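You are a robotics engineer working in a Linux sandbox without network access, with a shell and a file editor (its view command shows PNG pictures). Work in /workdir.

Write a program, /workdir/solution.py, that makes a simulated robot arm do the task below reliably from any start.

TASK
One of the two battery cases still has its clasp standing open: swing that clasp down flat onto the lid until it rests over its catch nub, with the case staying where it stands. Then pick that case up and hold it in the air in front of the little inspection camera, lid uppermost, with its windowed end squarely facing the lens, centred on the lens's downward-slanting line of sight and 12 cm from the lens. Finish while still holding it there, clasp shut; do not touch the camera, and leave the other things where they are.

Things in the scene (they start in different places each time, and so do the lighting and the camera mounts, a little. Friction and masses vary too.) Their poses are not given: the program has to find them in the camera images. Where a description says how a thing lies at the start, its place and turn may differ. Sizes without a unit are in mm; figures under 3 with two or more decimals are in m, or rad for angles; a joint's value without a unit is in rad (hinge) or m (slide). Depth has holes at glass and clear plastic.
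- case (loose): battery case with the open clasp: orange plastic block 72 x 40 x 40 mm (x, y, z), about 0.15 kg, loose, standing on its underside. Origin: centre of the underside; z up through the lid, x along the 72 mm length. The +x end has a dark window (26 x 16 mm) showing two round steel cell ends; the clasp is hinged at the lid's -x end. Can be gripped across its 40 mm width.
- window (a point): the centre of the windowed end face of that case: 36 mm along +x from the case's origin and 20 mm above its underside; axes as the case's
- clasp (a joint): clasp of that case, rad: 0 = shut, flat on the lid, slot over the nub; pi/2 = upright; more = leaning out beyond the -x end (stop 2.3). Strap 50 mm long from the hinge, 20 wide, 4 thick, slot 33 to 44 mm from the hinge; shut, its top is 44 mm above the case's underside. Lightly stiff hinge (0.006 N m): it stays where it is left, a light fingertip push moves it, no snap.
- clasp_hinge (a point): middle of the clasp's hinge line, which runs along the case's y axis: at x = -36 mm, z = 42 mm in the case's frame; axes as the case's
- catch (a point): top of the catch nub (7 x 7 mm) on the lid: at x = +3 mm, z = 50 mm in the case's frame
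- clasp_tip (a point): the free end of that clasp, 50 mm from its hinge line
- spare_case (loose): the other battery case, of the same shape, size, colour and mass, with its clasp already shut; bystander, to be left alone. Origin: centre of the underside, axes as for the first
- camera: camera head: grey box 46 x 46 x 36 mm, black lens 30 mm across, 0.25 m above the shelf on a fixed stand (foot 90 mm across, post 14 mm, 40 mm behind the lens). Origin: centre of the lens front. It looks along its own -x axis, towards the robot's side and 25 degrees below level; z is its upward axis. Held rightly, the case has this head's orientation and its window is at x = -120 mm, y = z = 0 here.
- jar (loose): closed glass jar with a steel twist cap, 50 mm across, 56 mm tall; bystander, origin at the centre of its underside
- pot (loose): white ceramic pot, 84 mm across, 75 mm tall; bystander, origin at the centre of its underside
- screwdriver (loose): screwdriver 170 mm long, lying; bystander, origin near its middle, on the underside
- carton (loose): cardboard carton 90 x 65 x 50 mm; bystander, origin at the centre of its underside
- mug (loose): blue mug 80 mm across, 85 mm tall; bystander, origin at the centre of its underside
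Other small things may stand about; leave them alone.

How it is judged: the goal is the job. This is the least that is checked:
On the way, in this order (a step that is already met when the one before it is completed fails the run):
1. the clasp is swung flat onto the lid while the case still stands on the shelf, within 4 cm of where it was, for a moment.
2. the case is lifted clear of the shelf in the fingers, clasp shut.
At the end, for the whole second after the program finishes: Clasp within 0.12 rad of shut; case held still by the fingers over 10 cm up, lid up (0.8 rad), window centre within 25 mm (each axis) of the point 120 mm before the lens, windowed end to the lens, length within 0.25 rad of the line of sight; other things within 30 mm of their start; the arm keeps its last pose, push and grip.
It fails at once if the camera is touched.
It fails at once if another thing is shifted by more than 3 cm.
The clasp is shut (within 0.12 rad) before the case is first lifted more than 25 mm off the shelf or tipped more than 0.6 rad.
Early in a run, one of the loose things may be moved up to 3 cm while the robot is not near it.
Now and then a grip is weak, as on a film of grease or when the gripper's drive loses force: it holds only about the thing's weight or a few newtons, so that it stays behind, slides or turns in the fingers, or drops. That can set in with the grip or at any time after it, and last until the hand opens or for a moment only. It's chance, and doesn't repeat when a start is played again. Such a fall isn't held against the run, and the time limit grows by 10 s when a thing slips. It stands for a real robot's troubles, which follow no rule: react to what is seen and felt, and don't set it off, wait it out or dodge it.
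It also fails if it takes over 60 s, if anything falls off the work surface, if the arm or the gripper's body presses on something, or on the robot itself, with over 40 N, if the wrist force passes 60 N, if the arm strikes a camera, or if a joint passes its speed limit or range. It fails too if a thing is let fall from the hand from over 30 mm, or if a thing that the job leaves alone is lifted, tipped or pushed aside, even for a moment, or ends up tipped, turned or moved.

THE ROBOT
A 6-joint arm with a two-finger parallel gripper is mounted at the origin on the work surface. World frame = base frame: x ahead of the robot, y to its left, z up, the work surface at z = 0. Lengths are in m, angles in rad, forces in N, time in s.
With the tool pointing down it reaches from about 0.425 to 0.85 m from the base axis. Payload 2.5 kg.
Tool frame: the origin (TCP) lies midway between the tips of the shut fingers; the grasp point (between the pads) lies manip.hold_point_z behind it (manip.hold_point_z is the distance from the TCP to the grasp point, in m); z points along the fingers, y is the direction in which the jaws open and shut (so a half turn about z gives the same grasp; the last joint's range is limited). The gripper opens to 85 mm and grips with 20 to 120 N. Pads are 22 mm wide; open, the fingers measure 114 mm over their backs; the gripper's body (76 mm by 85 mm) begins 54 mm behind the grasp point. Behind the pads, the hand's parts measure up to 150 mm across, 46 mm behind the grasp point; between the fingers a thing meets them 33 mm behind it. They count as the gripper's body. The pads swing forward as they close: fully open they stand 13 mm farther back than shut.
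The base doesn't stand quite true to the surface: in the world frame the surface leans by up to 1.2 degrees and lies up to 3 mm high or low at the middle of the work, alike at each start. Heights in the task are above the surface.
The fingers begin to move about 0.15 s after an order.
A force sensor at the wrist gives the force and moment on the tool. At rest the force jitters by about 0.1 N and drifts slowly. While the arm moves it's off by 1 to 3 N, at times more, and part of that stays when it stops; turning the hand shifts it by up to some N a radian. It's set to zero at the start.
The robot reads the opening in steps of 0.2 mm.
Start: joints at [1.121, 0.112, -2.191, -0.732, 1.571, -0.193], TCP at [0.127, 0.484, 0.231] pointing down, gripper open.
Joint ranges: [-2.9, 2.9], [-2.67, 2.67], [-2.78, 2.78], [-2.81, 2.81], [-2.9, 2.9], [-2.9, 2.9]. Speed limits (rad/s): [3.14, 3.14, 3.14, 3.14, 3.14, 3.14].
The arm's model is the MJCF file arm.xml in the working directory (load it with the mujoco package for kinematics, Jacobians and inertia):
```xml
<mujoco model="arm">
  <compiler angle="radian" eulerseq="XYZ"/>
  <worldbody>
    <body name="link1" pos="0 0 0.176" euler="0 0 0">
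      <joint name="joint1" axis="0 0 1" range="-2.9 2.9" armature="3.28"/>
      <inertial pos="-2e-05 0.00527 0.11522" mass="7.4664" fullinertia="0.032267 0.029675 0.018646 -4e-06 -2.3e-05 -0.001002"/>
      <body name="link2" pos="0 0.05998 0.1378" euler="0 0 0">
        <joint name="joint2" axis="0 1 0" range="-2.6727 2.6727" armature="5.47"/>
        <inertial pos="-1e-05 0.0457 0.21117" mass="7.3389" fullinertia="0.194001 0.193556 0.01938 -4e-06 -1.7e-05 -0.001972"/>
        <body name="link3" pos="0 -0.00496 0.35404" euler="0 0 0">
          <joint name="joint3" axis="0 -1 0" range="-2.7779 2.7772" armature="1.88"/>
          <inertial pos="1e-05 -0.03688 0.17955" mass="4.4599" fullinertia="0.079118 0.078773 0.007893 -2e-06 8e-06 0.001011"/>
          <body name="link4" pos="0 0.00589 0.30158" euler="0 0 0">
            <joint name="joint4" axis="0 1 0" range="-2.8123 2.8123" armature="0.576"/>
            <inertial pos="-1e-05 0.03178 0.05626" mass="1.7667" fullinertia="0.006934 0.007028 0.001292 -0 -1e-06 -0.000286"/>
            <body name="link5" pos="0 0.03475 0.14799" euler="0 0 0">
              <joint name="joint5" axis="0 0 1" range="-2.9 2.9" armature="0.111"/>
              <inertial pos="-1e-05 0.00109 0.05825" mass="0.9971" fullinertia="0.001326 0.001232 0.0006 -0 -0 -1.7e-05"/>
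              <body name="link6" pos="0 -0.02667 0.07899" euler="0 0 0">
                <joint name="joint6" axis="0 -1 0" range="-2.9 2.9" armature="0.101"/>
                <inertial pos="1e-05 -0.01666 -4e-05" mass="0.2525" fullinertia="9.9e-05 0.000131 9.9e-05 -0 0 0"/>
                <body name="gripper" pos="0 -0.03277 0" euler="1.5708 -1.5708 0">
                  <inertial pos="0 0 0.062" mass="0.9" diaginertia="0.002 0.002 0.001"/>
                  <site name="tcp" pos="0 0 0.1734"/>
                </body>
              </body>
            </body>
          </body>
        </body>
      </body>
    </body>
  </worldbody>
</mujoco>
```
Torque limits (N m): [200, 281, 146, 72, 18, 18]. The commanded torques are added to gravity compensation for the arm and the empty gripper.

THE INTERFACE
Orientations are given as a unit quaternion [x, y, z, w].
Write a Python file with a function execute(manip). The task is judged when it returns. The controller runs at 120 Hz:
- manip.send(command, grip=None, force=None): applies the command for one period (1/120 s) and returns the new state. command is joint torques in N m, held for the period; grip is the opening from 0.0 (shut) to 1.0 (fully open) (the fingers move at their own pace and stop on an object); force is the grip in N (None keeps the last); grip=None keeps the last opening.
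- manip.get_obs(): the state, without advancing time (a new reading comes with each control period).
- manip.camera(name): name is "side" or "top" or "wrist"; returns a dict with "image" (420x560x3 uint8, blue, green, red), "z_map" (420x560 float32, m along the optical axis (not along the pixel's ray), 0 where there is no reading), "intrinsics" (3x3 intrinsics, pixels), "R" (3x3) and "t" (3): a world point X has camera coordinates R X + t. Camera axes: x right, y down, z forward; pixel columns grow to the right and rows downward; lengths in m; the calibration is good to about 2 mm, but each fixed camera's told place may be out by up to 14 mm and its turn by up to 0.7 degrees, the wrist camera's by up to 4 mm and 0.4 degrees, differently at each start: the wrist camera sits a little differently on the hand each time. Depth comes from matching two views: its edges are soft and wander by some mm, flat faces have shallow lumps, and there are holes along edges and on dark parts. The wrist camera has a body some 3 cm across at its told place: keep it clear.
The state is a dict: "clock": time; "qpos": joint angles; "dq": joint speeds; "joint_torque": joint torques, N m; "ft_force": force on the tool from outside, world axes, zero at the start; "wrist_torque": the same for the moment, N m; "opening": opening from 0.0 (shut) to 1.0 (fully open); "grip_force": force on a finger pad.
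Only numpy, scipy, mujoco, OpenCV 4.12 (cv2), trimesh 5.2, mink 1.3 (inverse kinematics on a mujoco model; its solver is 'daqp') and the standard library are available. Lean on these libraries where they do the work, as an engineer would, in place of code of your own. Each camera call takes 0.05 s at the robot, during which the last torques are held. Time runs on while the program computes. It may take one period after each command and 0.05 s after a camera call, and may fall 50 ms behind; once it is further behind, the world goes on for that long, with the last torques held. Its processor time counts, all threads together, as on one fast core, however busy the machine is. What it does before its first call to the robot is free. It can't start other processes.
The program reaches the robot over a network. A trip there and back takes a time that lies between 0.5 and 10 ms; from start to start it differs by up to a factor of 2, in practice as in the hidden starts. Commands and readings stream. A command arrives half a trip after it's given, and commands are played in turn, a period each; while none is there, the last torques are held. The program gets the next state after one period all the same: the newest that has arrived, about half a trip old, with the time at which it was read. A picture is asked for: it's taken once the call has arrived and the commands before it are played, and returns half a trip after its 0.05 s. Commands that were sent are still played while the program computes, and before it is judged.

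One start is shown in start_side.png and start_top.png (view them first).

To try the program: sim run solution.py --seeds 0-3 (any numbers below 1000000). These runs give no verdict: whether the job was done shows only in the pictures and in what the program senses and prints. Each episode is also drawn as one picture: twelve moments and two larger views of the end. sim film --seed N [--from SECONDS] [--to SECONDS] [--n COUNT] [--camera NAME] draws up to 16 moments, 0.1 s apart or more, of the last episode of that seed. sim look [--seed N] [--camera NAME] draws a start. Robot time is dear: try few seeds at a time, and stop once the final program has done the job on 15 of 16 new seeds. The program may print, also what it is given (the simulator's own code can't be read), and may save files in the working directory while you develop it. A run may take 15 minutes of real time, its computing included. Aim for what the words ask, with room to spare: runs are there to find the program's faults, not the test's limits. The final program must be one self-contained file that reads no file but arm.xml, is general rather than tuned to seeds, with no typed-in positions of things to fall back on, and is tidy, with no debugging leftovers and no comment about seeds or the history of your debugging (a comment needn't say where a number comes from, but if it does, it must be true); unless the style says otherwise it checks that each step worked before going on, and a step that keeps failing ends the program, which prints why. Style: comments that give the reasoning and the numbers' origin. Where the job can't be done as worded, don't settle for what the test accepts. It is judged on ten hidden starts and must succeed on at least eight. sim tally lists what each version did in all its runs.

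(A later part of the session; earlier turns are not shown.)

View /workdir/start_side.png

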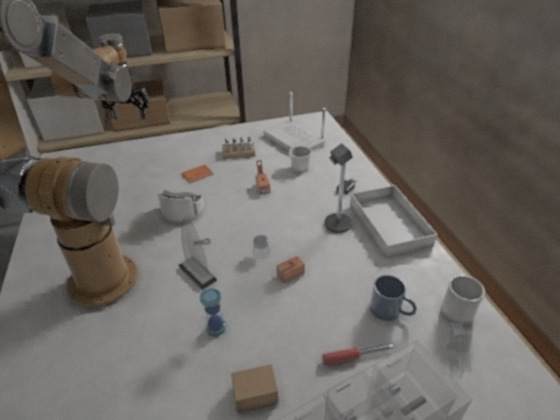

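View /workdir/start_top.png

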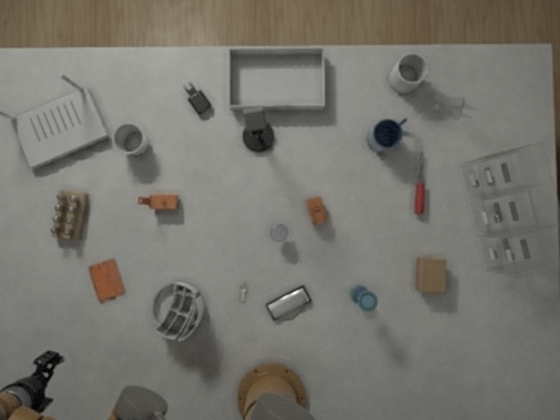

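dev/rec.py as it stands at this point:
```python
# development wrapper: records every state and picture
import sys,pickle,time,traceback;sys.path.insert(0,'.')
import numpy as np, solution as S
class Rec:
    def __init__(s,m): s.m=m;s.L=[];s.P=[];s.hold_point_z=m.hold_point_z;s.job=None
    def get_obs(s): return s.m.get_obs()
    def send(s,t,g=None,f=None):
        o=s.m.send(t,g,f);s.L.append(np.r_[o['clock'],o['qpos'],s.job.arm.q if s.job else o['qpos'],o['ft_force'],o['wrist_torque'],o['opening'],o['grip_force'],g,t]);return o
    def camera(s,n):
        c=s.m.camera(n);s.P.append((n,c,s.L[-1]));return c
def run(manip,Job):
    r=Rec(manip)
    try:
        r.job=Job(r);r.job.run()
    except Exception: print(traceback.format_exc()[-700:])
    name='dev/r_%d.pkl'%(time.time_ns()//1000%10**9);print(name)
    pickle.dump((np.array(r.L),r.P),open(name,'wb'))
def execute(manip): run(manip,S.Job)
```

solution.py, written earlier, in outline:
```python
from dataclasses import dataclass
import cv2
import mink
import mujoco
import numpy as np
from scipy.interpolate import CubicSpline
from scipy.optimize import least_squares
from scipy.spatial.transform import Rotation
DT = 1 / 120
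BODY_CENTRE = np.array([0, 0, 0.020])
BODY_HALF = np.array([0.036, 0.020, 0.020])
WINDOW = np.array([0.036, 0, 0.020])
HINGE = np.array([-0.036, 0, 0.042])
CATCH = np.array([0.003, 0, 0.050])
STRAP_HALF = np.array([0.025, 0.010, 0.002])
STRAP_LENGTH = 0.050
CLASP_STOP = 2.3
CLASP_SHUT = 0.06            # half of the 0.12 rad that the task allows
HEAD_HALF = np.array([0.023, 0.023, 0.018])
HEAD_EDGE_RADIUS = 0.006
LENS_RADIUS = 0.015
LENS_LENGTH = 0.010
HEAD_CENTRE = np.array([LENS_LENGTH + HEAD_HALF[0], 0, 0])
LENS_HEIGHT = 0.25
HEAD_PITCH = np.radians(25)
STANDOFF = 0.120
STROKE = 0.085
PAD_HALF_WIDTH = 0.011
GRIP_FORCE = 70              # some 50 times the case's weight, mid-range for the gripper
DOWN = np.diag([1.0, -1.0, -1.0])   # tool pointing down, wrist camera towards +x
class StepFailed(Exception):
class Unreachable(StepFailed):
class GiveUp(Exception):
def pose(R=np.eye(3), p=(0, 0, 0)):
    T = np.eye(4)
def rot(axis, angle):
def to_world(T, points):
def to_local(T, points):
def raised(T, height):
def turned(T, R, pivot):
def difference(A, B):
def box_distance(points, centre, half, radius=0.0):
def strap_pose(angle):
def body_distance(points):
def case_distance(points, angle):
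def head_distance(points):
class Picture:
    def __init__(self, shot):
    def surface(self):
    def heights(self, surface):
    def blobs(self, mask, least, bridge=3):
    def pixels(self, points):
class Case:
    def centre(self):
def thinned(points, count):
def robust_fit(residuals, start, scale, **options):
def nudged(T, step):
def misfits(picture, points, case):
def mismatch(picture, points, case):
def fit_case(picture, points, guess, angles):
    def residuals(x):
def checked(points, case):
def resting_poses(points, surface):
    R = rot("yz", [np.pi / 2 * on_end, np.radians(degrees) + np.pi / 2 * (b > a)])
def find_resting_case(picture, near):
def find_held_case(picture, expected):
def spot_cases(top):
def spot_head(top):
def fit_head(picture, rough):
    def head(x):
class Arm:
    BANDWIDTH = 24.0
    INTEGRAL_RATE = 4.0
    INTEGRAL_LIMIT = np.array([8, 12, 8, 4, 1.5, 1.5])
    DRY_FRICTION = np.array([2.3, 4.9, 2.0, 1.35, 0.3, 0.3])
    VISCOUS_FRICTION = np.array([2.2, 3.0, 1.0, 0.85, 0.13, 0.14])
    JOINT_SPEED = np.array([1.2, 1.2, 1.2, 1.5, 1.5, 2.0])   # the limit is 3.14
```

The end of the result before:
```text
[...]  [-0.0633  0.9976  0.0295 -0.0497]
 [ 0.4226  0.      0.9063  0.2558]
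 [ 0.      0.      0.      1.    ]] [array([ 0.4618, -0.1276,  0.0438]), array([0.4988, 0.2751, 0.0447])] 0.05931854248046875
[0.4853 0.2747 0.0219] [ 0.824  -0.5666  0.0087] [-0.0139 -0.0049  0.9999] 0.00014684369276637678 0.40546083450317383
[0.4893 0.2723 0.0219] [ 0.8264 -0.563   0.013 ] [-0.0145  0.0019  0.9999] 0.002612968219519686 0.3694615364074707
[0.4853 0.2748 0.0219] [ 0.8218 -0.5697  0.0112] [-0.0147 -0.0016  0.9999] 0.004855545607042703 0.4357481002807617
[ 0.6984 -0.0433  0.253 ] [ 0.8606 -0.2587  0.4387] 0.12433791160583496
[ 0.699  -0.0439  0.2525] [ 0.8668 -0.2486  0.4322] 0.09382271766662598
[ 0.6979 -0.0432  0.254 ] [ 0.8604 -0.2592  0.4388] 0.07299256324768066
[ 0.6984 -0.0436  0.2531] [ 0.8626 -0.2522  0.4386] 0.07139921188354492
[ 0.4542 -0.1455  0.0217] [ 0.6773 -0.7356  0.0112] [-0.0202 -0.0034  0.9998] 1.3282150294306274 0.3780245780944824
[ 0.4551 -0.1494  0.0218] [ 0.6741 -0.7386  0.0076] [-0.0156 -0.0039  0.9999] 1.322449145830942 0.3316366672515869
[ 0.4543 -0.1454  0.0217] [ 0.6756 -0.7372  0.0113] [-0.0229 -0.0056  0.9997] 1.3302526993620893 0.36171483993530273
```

```bash
cd /workdir; sim run dev/rec.py --seeds 0-3
```

```text
seed 0: stopped at 13.19 s: the arm or the gripper's body pressed on something with over 40 N (arm wrist1 on acrylic_award_near0_c0) (13.19 s, 0.56 s of it while the program computed)
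  peaks (forces smoothed over 0.04 s; joint_speed as a share of its limit): {'wrist_N': 6.5, 'joint_speed': 0.48}
  printed:
      2.6 s  lens at [ 0.698 -0.043  0.253]
      5.3 s  case at [ 0.455 -0.145  0.022], lid up 1.00, clasp at 1.33 rad
     10.1 s  clasp pressed down
     11.2 s  case at [ 0.455 -0.144  0.022], lid up 1.00, clasp at 0.00 rad
seed 1: ran (19.82 s, 0.62 s of it while the program computed)
  peaks (forces smoothed over 0.04 s; joint_speed as a share of its limit): {'wrist_N': 5.09, 'joint_speed': 0.64}
  printed:
      2.4 s  lens at [0.638 0.033 0.252]
      5.4 s  case at [ 0.591 -0.242  0.024], lid up 1.00, clasp at 2.01 rad
     10.8 s  clasp pressed down
     11.9 s  case at [ 0.591 -0.242  0.024], lid up 1.00, clasp at 0.00 rad
     14.6 s  gripped 0.03879344262295082 71.83329105377197
     14.7 s  (np.float64(0.003732589877165616), 0.012332779798297352)
     15.9 s  ((np.float64(0.00023489933498706877), 0.0051594069939006545), np.float64(-0.0009874987018297203))
     17.4 s  ((np.float64(0.0003617644332176535), 0.010608110325825964), np.float64(-0.0025516013662731417), (np.float64(0.00040893266733348034), 0.006042888772727663))
     17.8 s  ((np.float64(0.0005523669214155054), 0.012647560230680812), np.float64(0.0024858470746455036), (np.float64(0.0005878569145752896), 0.009451328424977451))
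     18.2 s  ((np.float64(0.00034129711296106483), 0.012099291778805669), np.float64(-0.0017123251102673135), (np.float64(0.00040188734108516), 0.007520297667407491))
    dev/r_110854741.pkl
seed 2: ran (22.62 s, 0.68 s of it while the program computed)
  peaks (forces smoothed over 0.04 s; joint_speed as a share of its limit): {'wrist_N': 4.73, 'joint_speed': 0.64}
  printed:
      2.5 s  lens at [0.672 0.008 0.251]
      8.2 s  case at [ 0.566 -0.139  0.022], lid up 1.00, clasp at 1.92 rad
     13.3 s  clasp pressed down
     14.4 s  case at [ 0.566 -0.139  0.022], lid up 1.00, clasp at -0.00 rad
     17.1 s  gripped 0.03879344262295082 71.1454251408577
     17.3 s  (np.float64(0.00010904790104302879), 0.006720708787900943)
     18.4 s  ((np.float64(0.0004820538349501643), 0.013875790805307774), np.float64(0.0002867651670167974))
     20.2 s  ((np.float64(0.0002859255637317643), 0.007574685054067682), np.float64(-0.002132230486181628), (np.float64(0.00025597473527185866), 0.010881046631521275))
     20.6 s  ((np.float64(0.0002264097544943671), 0.004315128822898172), np.float64(0.0018173172711370804), (np.float64(0.0002539871769601747), 0.00956537491864011))
     21.1 s  ((np.float64(0.000440275051835839), 0.006439194898627767), np.float64(0.0012133739879611487), (np.float64(0.0001805029070860736), 0.007743114822588568))
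    dev/r_113913253.pkl
seed 3: ran (20.64 s, 0.58 s of it while the program computed)
  peaks (forces smoothed over 0.04 s; joint_speed as a share of its limit): {'wrist_N': 5.52, 'joint_speed': 0.64}
  printed:
      2.5 s  lens at [ 0.634 -0.068  0.254]
      6.2 s  case at [ 0.565 -0.293  0.024], lid up 1.00, clasp at 1.83 rad
     11.4 s  clasp pressed down
     12.5 s  case at [ 0.566 -0.293  0.025], lid up 1.00, clasp at -0.00 rad
     15.2 s  gripped 0.03879344262295082 72.2328794002533
     15.4 s  (np.float64(0.0007260669419626879), 0.010348031704273885)
     16.5 s  ((np.float64(0.00017583320506998497), 0.010801674722497144), np.float64(-0.0008078055369691655))
     18.2 s  ((np.float64(0.00013970418607240788), 0.011925549766039743), np.float64(0.0009480252417724313), (np.float64(0.000170364802798979), 0.0076992867628808805))
     18.7 s  ((np.float64(0.00010016200209319117), 0.004437375888695988), np.float64(0.000267746772531086), (np.float64(0.0002735597041380867), 0.007632488082184798))
     19.1 s  ((np.float64(0.00021200934983027432), 0.00734469606192392), np.float64(0.002240017575857879), (np.float64(0.0003814460510277541), 0.0031867947999834516))
    dev/r_111443663.pkl
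seed 0 drawn, picture: /workdir/pics/film_7_0.png
seed 1 drawn, picture: /workdir/pics/film_7_1.png
seed 2 drawn, picture: /workdir/pics/film_7_2.png
seed 3 drawn, picture: /workdir/pics/film_7_3.png
4 run
```

View /workdir/pics/film_7_0.png

View /workdir/pics/film_7_1.png

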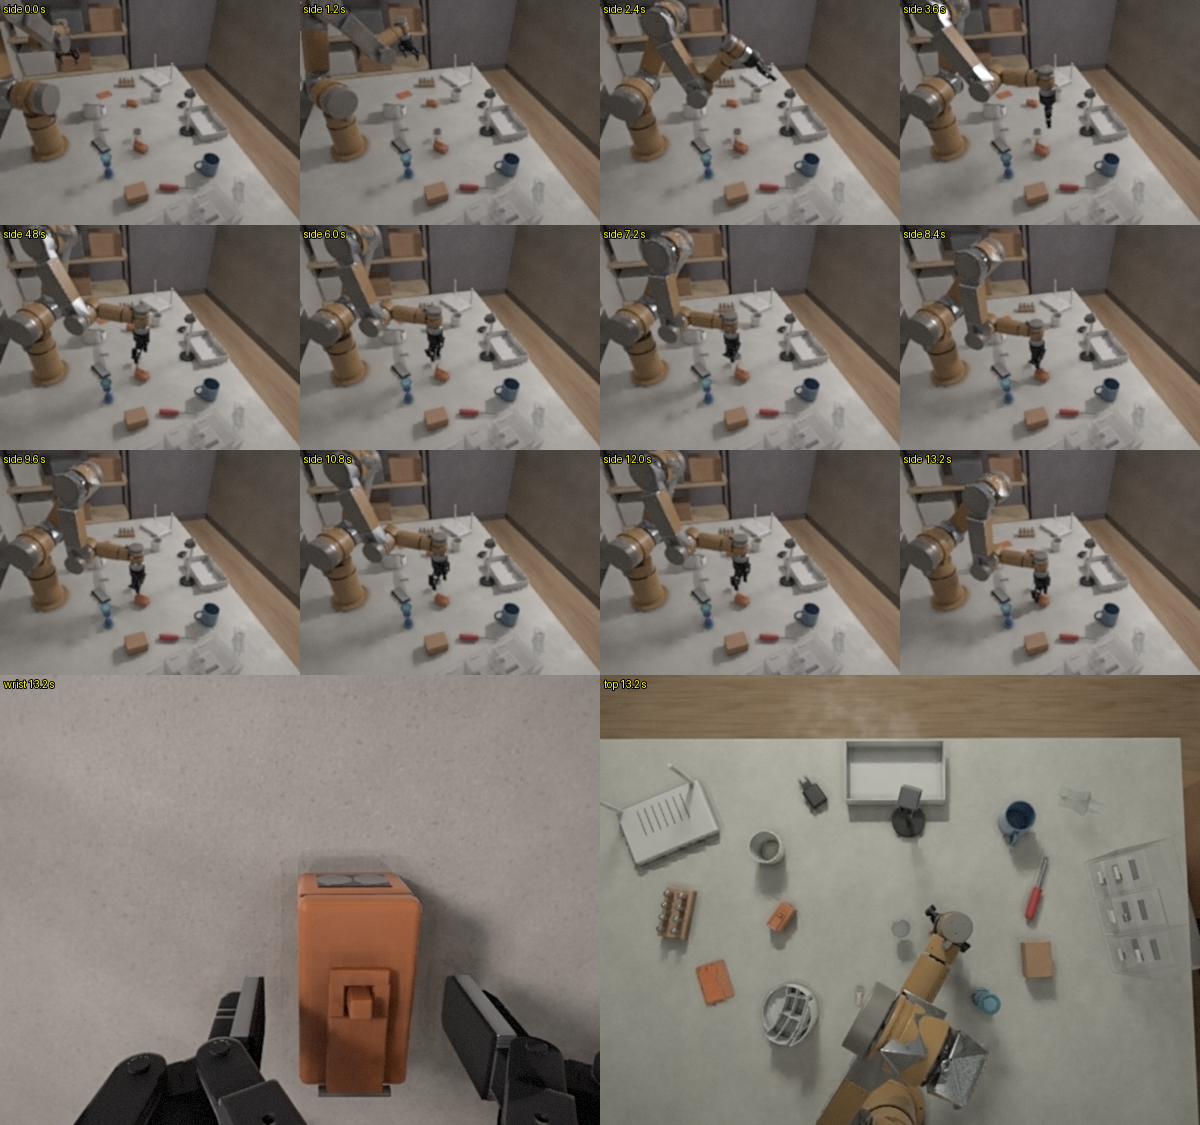

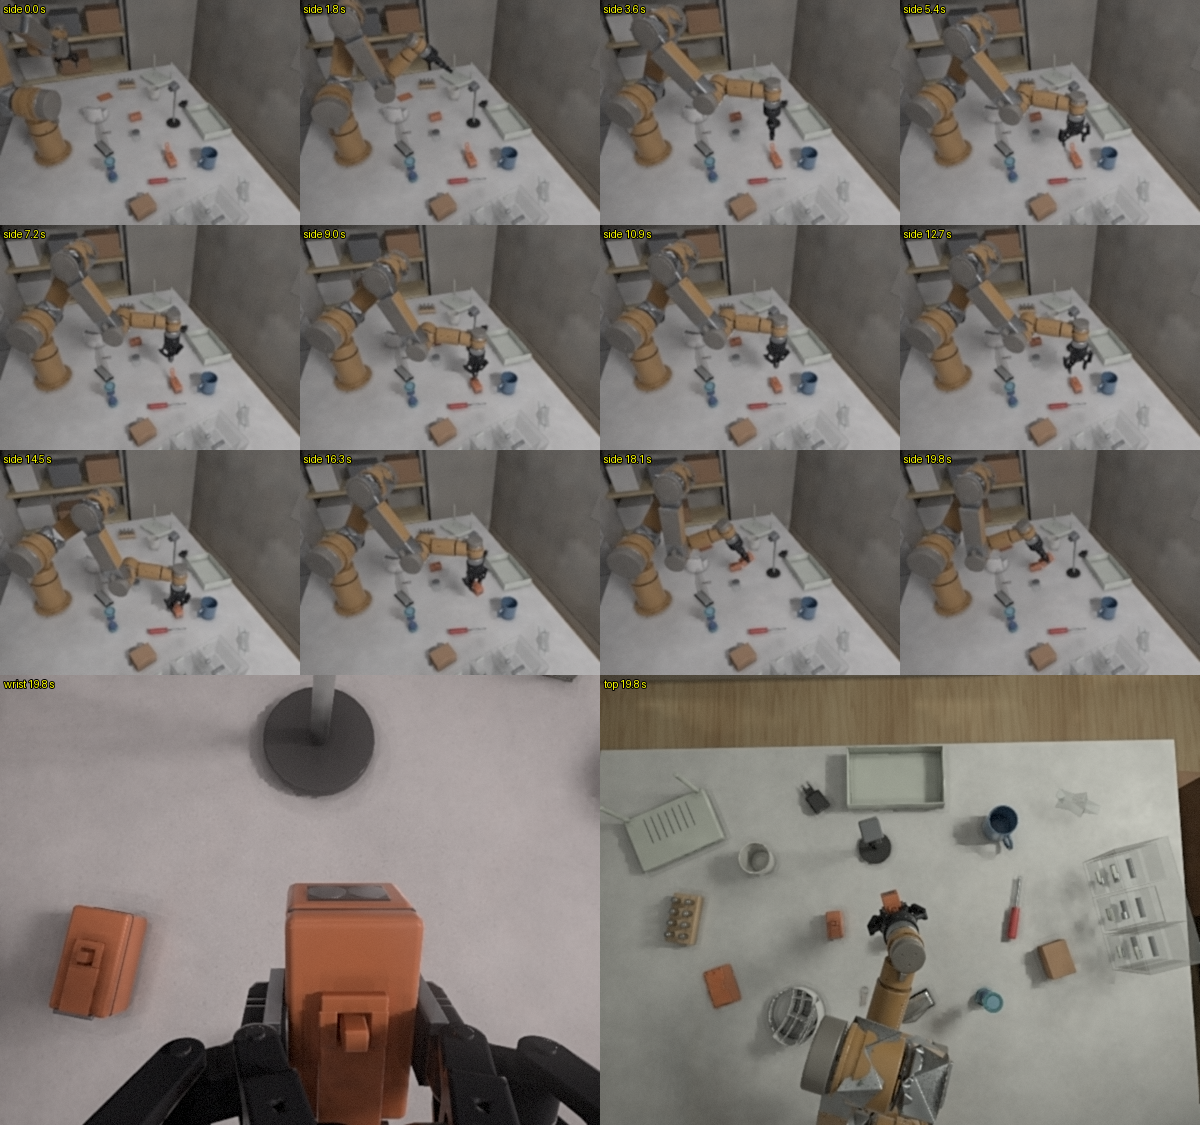

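```bash
cd /workdir; cat > dev/geo.py <<'E'
import sys,pickle,glob;sys.path.insert(0,'.')
from solution import *
np.set_printoptions(precision=3,suppress=True,linewidth=170)
m=mujoco.MjModel.from_xml_path('arm.xml');d=mujoco.MjData(m)
rows=[]
for f in sorted(glob.glob('dev/g_*')):
    g=pickle.load(open(f,'rb'));d.qpos[:]=g['obs']['qpos'];mujoco.mj_kinematics(m,d)
    T=pose(d.body('link4').xmat.reshape(3,3),d.body('link4').xpos)
    ps=[Picture(g[n]) for n in('top','side')]
    im=np.zeros((500,1500,3),'u1')
    for p,col in zip(ps,((0,255,0),(255,255,255))):
        Q=to_local(T,p.points[p.valid]);Q=Q[np.linalg.norm(Q,axis=1)<.3]
        for k,(a,b) in enumerate(((2,0),(2,1),(1,0))):
            u=(250+Q[:,a]*1000).astype(int);v=(250+Q[:,b]*1000).astype(int);ok=(u>=0)&(u<500)&(v>=0)&(v<500);im[v[ok],u[ok]+500*k]=col
    for k in range(3):
        cv2.circle(im,(250+500*k,250),50,(0,0,255),1);cv2.circle(im,(250+500*k,250),2,(0,0,255),1)
    rows.append(im)
    G=np.stack(np.meshgrid(np.arange(.15,.4,.01),np.arange(-.3,.1,.01),np.arange(0,.35,.005),indexing='ij'),-1);P=G.reshape(-1,3)
    ok=np.ones(len(P),bool)
    for p in ps:
        v,u,z=p.pixels(P);ok&=(p.depth[v,u]<z)
        
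    hole=np.ones(len(P),bool)
    for p in ps:
        v,u,z=p.pixels(P);hole&=cv2.morphologyEx((p.depth==0).astype('u1'),cv2.MORPH_OPEN,np.ones((3,3)))[v,u]>0
    H=(hole.reshape(G.shape[:3])*G[...,2]).max(-1)
    for i in range(25):print('%.2f'%G[i,0,0,0],' '.join('%2d'%(h*100+.5) if h else ' .' for h in H[i]))
    p=ps[0];k=p.valid&(np.linalg.norm(p.points[...,:2]-(.27,-.24),axis=-1)<.06);print('hourglass',np.percentile(p.points[k][:,2],95))
cv2.imwrite('dev/a.png',np.vstack(rows))
class M:
    def get_obs(s):return g['obs']
A=Arm(M());A.head=pose(p=(.7,0,.25));q=A.ik(pose(rot('z',-.83)@DOWN,(.455,-.145,.022)));A.fk(q);print(q,A.data.body('link4').xpos,A.data.body('link4').xmat)
E
python dev/geo.py; sim film --seed 0 --from 12.9 --to 13.2 --n 4 --camera side
```

View /workdir/dev/a.png

```text
0.15  .  .  .  .  .  .  .  .  .  .  .  .  .  .  .  .  .  .  .  .  .  .  .  .  .  .  .  .  .  .  .  .  .  .  .  .  .  .  .  .
0.16  .  .  .  .  .  .  .  .  .  .  .  .  .  .  .  .  .  .  .  .  .  .  .  .  .  .  .  .  .  .  .  .  .  .  .  .  .  .  .  .
0.17  .  .  .  .  .  .  .  .  .  .  .  .  .  .  .  .  .  .  .  .  .  .  .  .  .  .  .  .  .  .  .  .  .  .  .  .  .  .  .  .
0.18  .  .  .  .  .  .  .  .  .  .  .  .  .  .  .  .  .  .  .  .  .  .  .  .  .  .  .  .  .  .  .  .  .  .  .  .  .  .  .  .
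0.19  .  .  .  .  .  .  .  .  .  .  .  .  .  .  .  .  .  .  .  .  .  .  .  .  .  .  .  .  .  .  .  .  .  .  .  .  .  .  .  .
0.20  .  .  .  .  .  .  .  .  .  .  .  .  .  .  .  .  .  .  .  .  .  .  .  .  .  .  .  .  .  .  .  .  .  .  .  .  .  .  .  .
0.21  .  .  .  .  .  .  .  .  .  .  .  .  .  .  .  .  .  .  .  .  .  .  .  .  .  .  .  .  .  .  .  .  .  .  .  .  .  .  .  .
0.22  .  .  .  .  .  .  .  .  .  .  .  .  .  .  .  .  .  .  .  .  .  .  .  .  .  .  .  .  1  .  .  .  .  .  .  .  .  .  .  .
0.23  .  .  .  .  .  .  .  .  .  .  .  .  .  .  .  .  .  .  .  .  .  .  .  .  3  5  4  8  7  8  8  7  2  .  .  .  .  .  .  .
0.24  .  .  .  .  .  .  .  .  .  .  .  .  .  .  .  .  .  .  .  .  .  .  .  3  9 14 16 16 15 14 14 13  7  .  .  .  .  .  .  .
0.25  .  .  .  .  .  .  .  .  .  .  .  .  .  .  .  .  .  .  .  .  .  .  1  7 14 20 19 18 18 17 16 15 13  .  .  .  .  .  .  .
0.26  .  .  .  .  .  .  .  .  .  4  .  .  .  .  .  .  .  .  .  .  .  .  9 11 21 20 20 19 18 17 16 16  .  .  .  .  .  .  .  .
0.27  .  .  .  .  .  .  .  .  1  3 12 15  .  .  .  .  .  .  .  .  .  .  2 19 18 17 16 16 14 13  .  .  .  .  .  .  .  .  .  .
0.28  .  .  .  .  .  .  .  2  4  3 13 18 22  .  .  .  .  .  .  .  .  .  . 13 12 11 11  .  .  .  .  .  .  .  .  .  .  .  .  .
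0.29  .  .  .  .  .  .  .  .  5 13 13  .  .  .  .  .  .  .  .  .  .  .  .  .  .  .  .  .  .  .  .  .  .  .  .  .  .  .  .  .
0.30  .  .  .  .  .  .  .  .  .  .  .  .  .  .  .  .  .  .  .  .  .  .  .  .  .  .  .  .  .  .  .  .  .  .  .  .  .  .  .  .
0.31  .  .  .  .  .  .  .  .  .  .  .  .  .  .  .  .  .  .  .  .  .  .  .  .  .  .  .  .  .  .  .  .  .  .  .  .  .  .  .  .
0.32  .  .  .  .  .  .  .  .  .  .  .  .  .  .  .  .  .  .  .  .  .  .  .  .  .  .  .  .  .  .  .  .  .  .  .  .  .  .  .  .
0.33  .  .  .  .  .  .  .  .  .  .  .  .  .  .  .  .  .  .  .  .  .  .  .  .  .  .  .  .  .  .  .  .  .  .  .  .  .  .  .  .
0.34  .  .  .  .  .  .  .  .  .  .  .  .  .  .  .  .  .  .  .  .  .  .  .  .  .  .  .  .  .  .  .  .  .  .  .  .  .  .  .  .
0.35  .  .  .  .  .  .  .  .  .  .  .  .  .  .  .  .  .  .  .  .  .  .  .  .  .  .  .  .  .  .  .  .  .  .  .  .  .  .  .  .
0.36  .  .  .  .  .  .  .  .  .  .  .  .  .  .  .  .  .  .  .  .  .  .  .  .  .  .  .  .  .  .  .  .  .  .  .  .  .  .  .  .
0.37  .  .  .  .  .  .  .  .  .  .  .  .  .  .  .  .  .  .  .  .  .  .  .  .  .  .  .  .  .  .  .  .  .  .  .  .  .  .  .  .
0.38  .  .  .  .  .  .  .  .  .  .  .  .  .  .  .  .  .  .  .  .  .  .  .  .  .  .  .  .  .  .  .  .  .  .  .  .  .  .  .  .
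0.39  .  .  .  .  .  .  .  .  .  .  .  .  .  .  .  .  .  .  .  .  .  .  .  .  .  .  .  .  .  .  .  .  .  .  .  .  .  .  .  .
hourglass 0.11802089
0.15  .  .  .  .  .  .  .  .  .  .  .  .  .  .  .  .  .  .  .  .  .  .  .  .  .  .  .  .  .  .  .  .  .  .  .  .  .  .  .  .
0.16  .  .  .  .  .  .  .  .  .  .  .  .  .  .  .  .  .  .  .  .  .  .  .  .  .  .  .  .  .  .  .  .  .  .  .  .  .  .  .  .
0.17  .  .  .  .  .  .  .  .  .  .  .  .  .  .  .  .  .  .  .  .  .  .  .  .  .  .  .  .  .  .  .  .  .  .  .  .  .  .  .  .
0.18  .  .  .  .  .  .  .  .  .  .  .  .  .  .  .  .  .  .  .  .  .  .  .  .  .  .  .  .  .  .  .  .  .  .  .  .  .  .  .  .
0.19  .  .  .  .  .  .  .  .  .  .  .  .  .  .  .  .  .  .  .  .  .  .  .  .  .  .  .  .  .  .  .  .  .  .  .  .  .  .  .  .
0.20  .  .  .  .  .  .  .  .  .  .  .  .  .  .  .  .  .  .  .  .  .  .  .  .  .  .  .  .  .  .  .  .  .  .  .  .  .  .  .  .
0.21  .  .  .  .  .  .  .  .  .  .  .  .  .  .  .  .  .  .  .  .  .  .  .  .  .  .  .  .  .  .  .  .  .  .  .  .  .  .  .  .
0.22  .  .  .  .  .  .  .  .  .  .  .  .  .  .  .  .  .  .  .  .  .  .  .  .  .  .  .  .  1  1  .  .  .  .  .  .  .  .  .  .
0.23  .  .  .  .  .  .  .  .  .  .  .  .  .  .  .  .  .  .  .  .  .  .  .  .  3  6  7  7  7  7  2  .  .  .  .  .  .  .  .  .
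0.24  .  .  .  .  .  .  .  .  .  .  .  .  .  .  .  .  .  .  .  .  .  .  .  2  7 12 14 13 13 13  7  .  .  .  .  .  .  .  .  .
0.25  .  .  .  .  .  .  .  .  .  .  .  .  .  .  .  .  .  .  .  .  .  .  3  8 14 18 20 20 19 18 13  .  .  .  .  .  .  .  .  .
0.26  .  .  .  .  .  .  .  .  .  .  .  .  .  .  .  .  .  .  .  .  .  .  9 14 19 19 18 18 17 16 14  .  .  .  .  .  .  .  .  .
0.27  .  .  .  .  .  .  .  .  .  .  .  .  .  .  .  .  .  .  .  .  2  5 13 16 14 14 13 12 12 10  9  .  .  .  .  .  .  .  .  .
0.28  .  .  .  .  .  .  .  5  6  .  .  .  .  .  .  .  .  .  .  .  .  4  3  2  1  .  3  .  .  .  .  .  .  .  .  .  .  .  .  .
0.29  .  .  .  .  .  .  2  3  .  .  .  .  .  .  .  .  .  .  .  .  .  .  .  .  .  .  .  .  .  .  .  .  .  .  .  .  .  .  .  .
0.30  .  .  .  .  .  .  .  .  .  .  .  .  .  .  .  .  .  .  .  .  .  .  .  .  .  .  .  .  .  .  .  .  .  .  .  .  .  .  .  .
0.31  .  .  .  .  .  .  .  .  .  .  .  .  .  .  .  .  .  .  .  .  .  .  .  .  .  .  .  .  .  .  .  .  .  .  .  .  .  .  .  .
0.32  .  .  .  .  .  .  .  .  .  .  .  .  .  .  .  .  .  .  .  .  .  .  .  .  .  .  .  .  .  .  .  .  .  .  .  .  .  .  .  .
0.33  .  .  .  .  .  .  .  .  .  .  .  .  .  .  .  .  .  .  .  .  .  .  .  .  .  .  .  .  .  .  .  .  .  .  .  .  .  .  .  .
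0.34  .  .  .  .  .  .  .  .  .  .  .  .  .  .  .  .  .  .  .  .  .  .  .  .  .  .  .  .  .  .  .  .  .  .  .  .  .  .  .  .
0.35  .  .  .  .  .  .  .  .  .  .  .  .  .  .  .  .  .  .  .  .  .  .  .  .  .  .  .  .  .  .  .  .  .  .  .  .  .  .  .  .
0.36  .  .  .  .  .  .  .  .  .  .  .  .  .  .  .  .  .  .  .  .  .  .  .  .  .  .  .  .  .  .  .  .  .  .  .  .  .  .  .  .
0.37  .  .  .  .  .  .  .  .  .  .  .  .  .  .  .  .  .  .  .  .  .  .  .  .  .  .  .  .  .  .  .  .  .  .  .  .  .  .  .  .
0.38  .  .  .  .  .  .  .  .  .  .  .  .  .  .  .  .  .  .  .  .  .  .  .  .  .  .  .  .  .  .  .  .  .  .  .  .  .  .  .  .
0.39  .  .  .  .  .  .  .  .  .  .  .  .  .  .  .  .  .  .  .  .  .  .  .  .  .  .  .  .  .  .  .  .  .  .  .  .  .  .  .  .
hourglass 0.12603275
[-0.51   0.818 -2.382 -1.629  1.571  0.32 ] [ 0.24  -0.064  0.255] [-0.     0.488  0.873  0.     0.873 -0.488 -1.     0.    -0.   ]
picture: /workdir/pics/part_0_0.png
```

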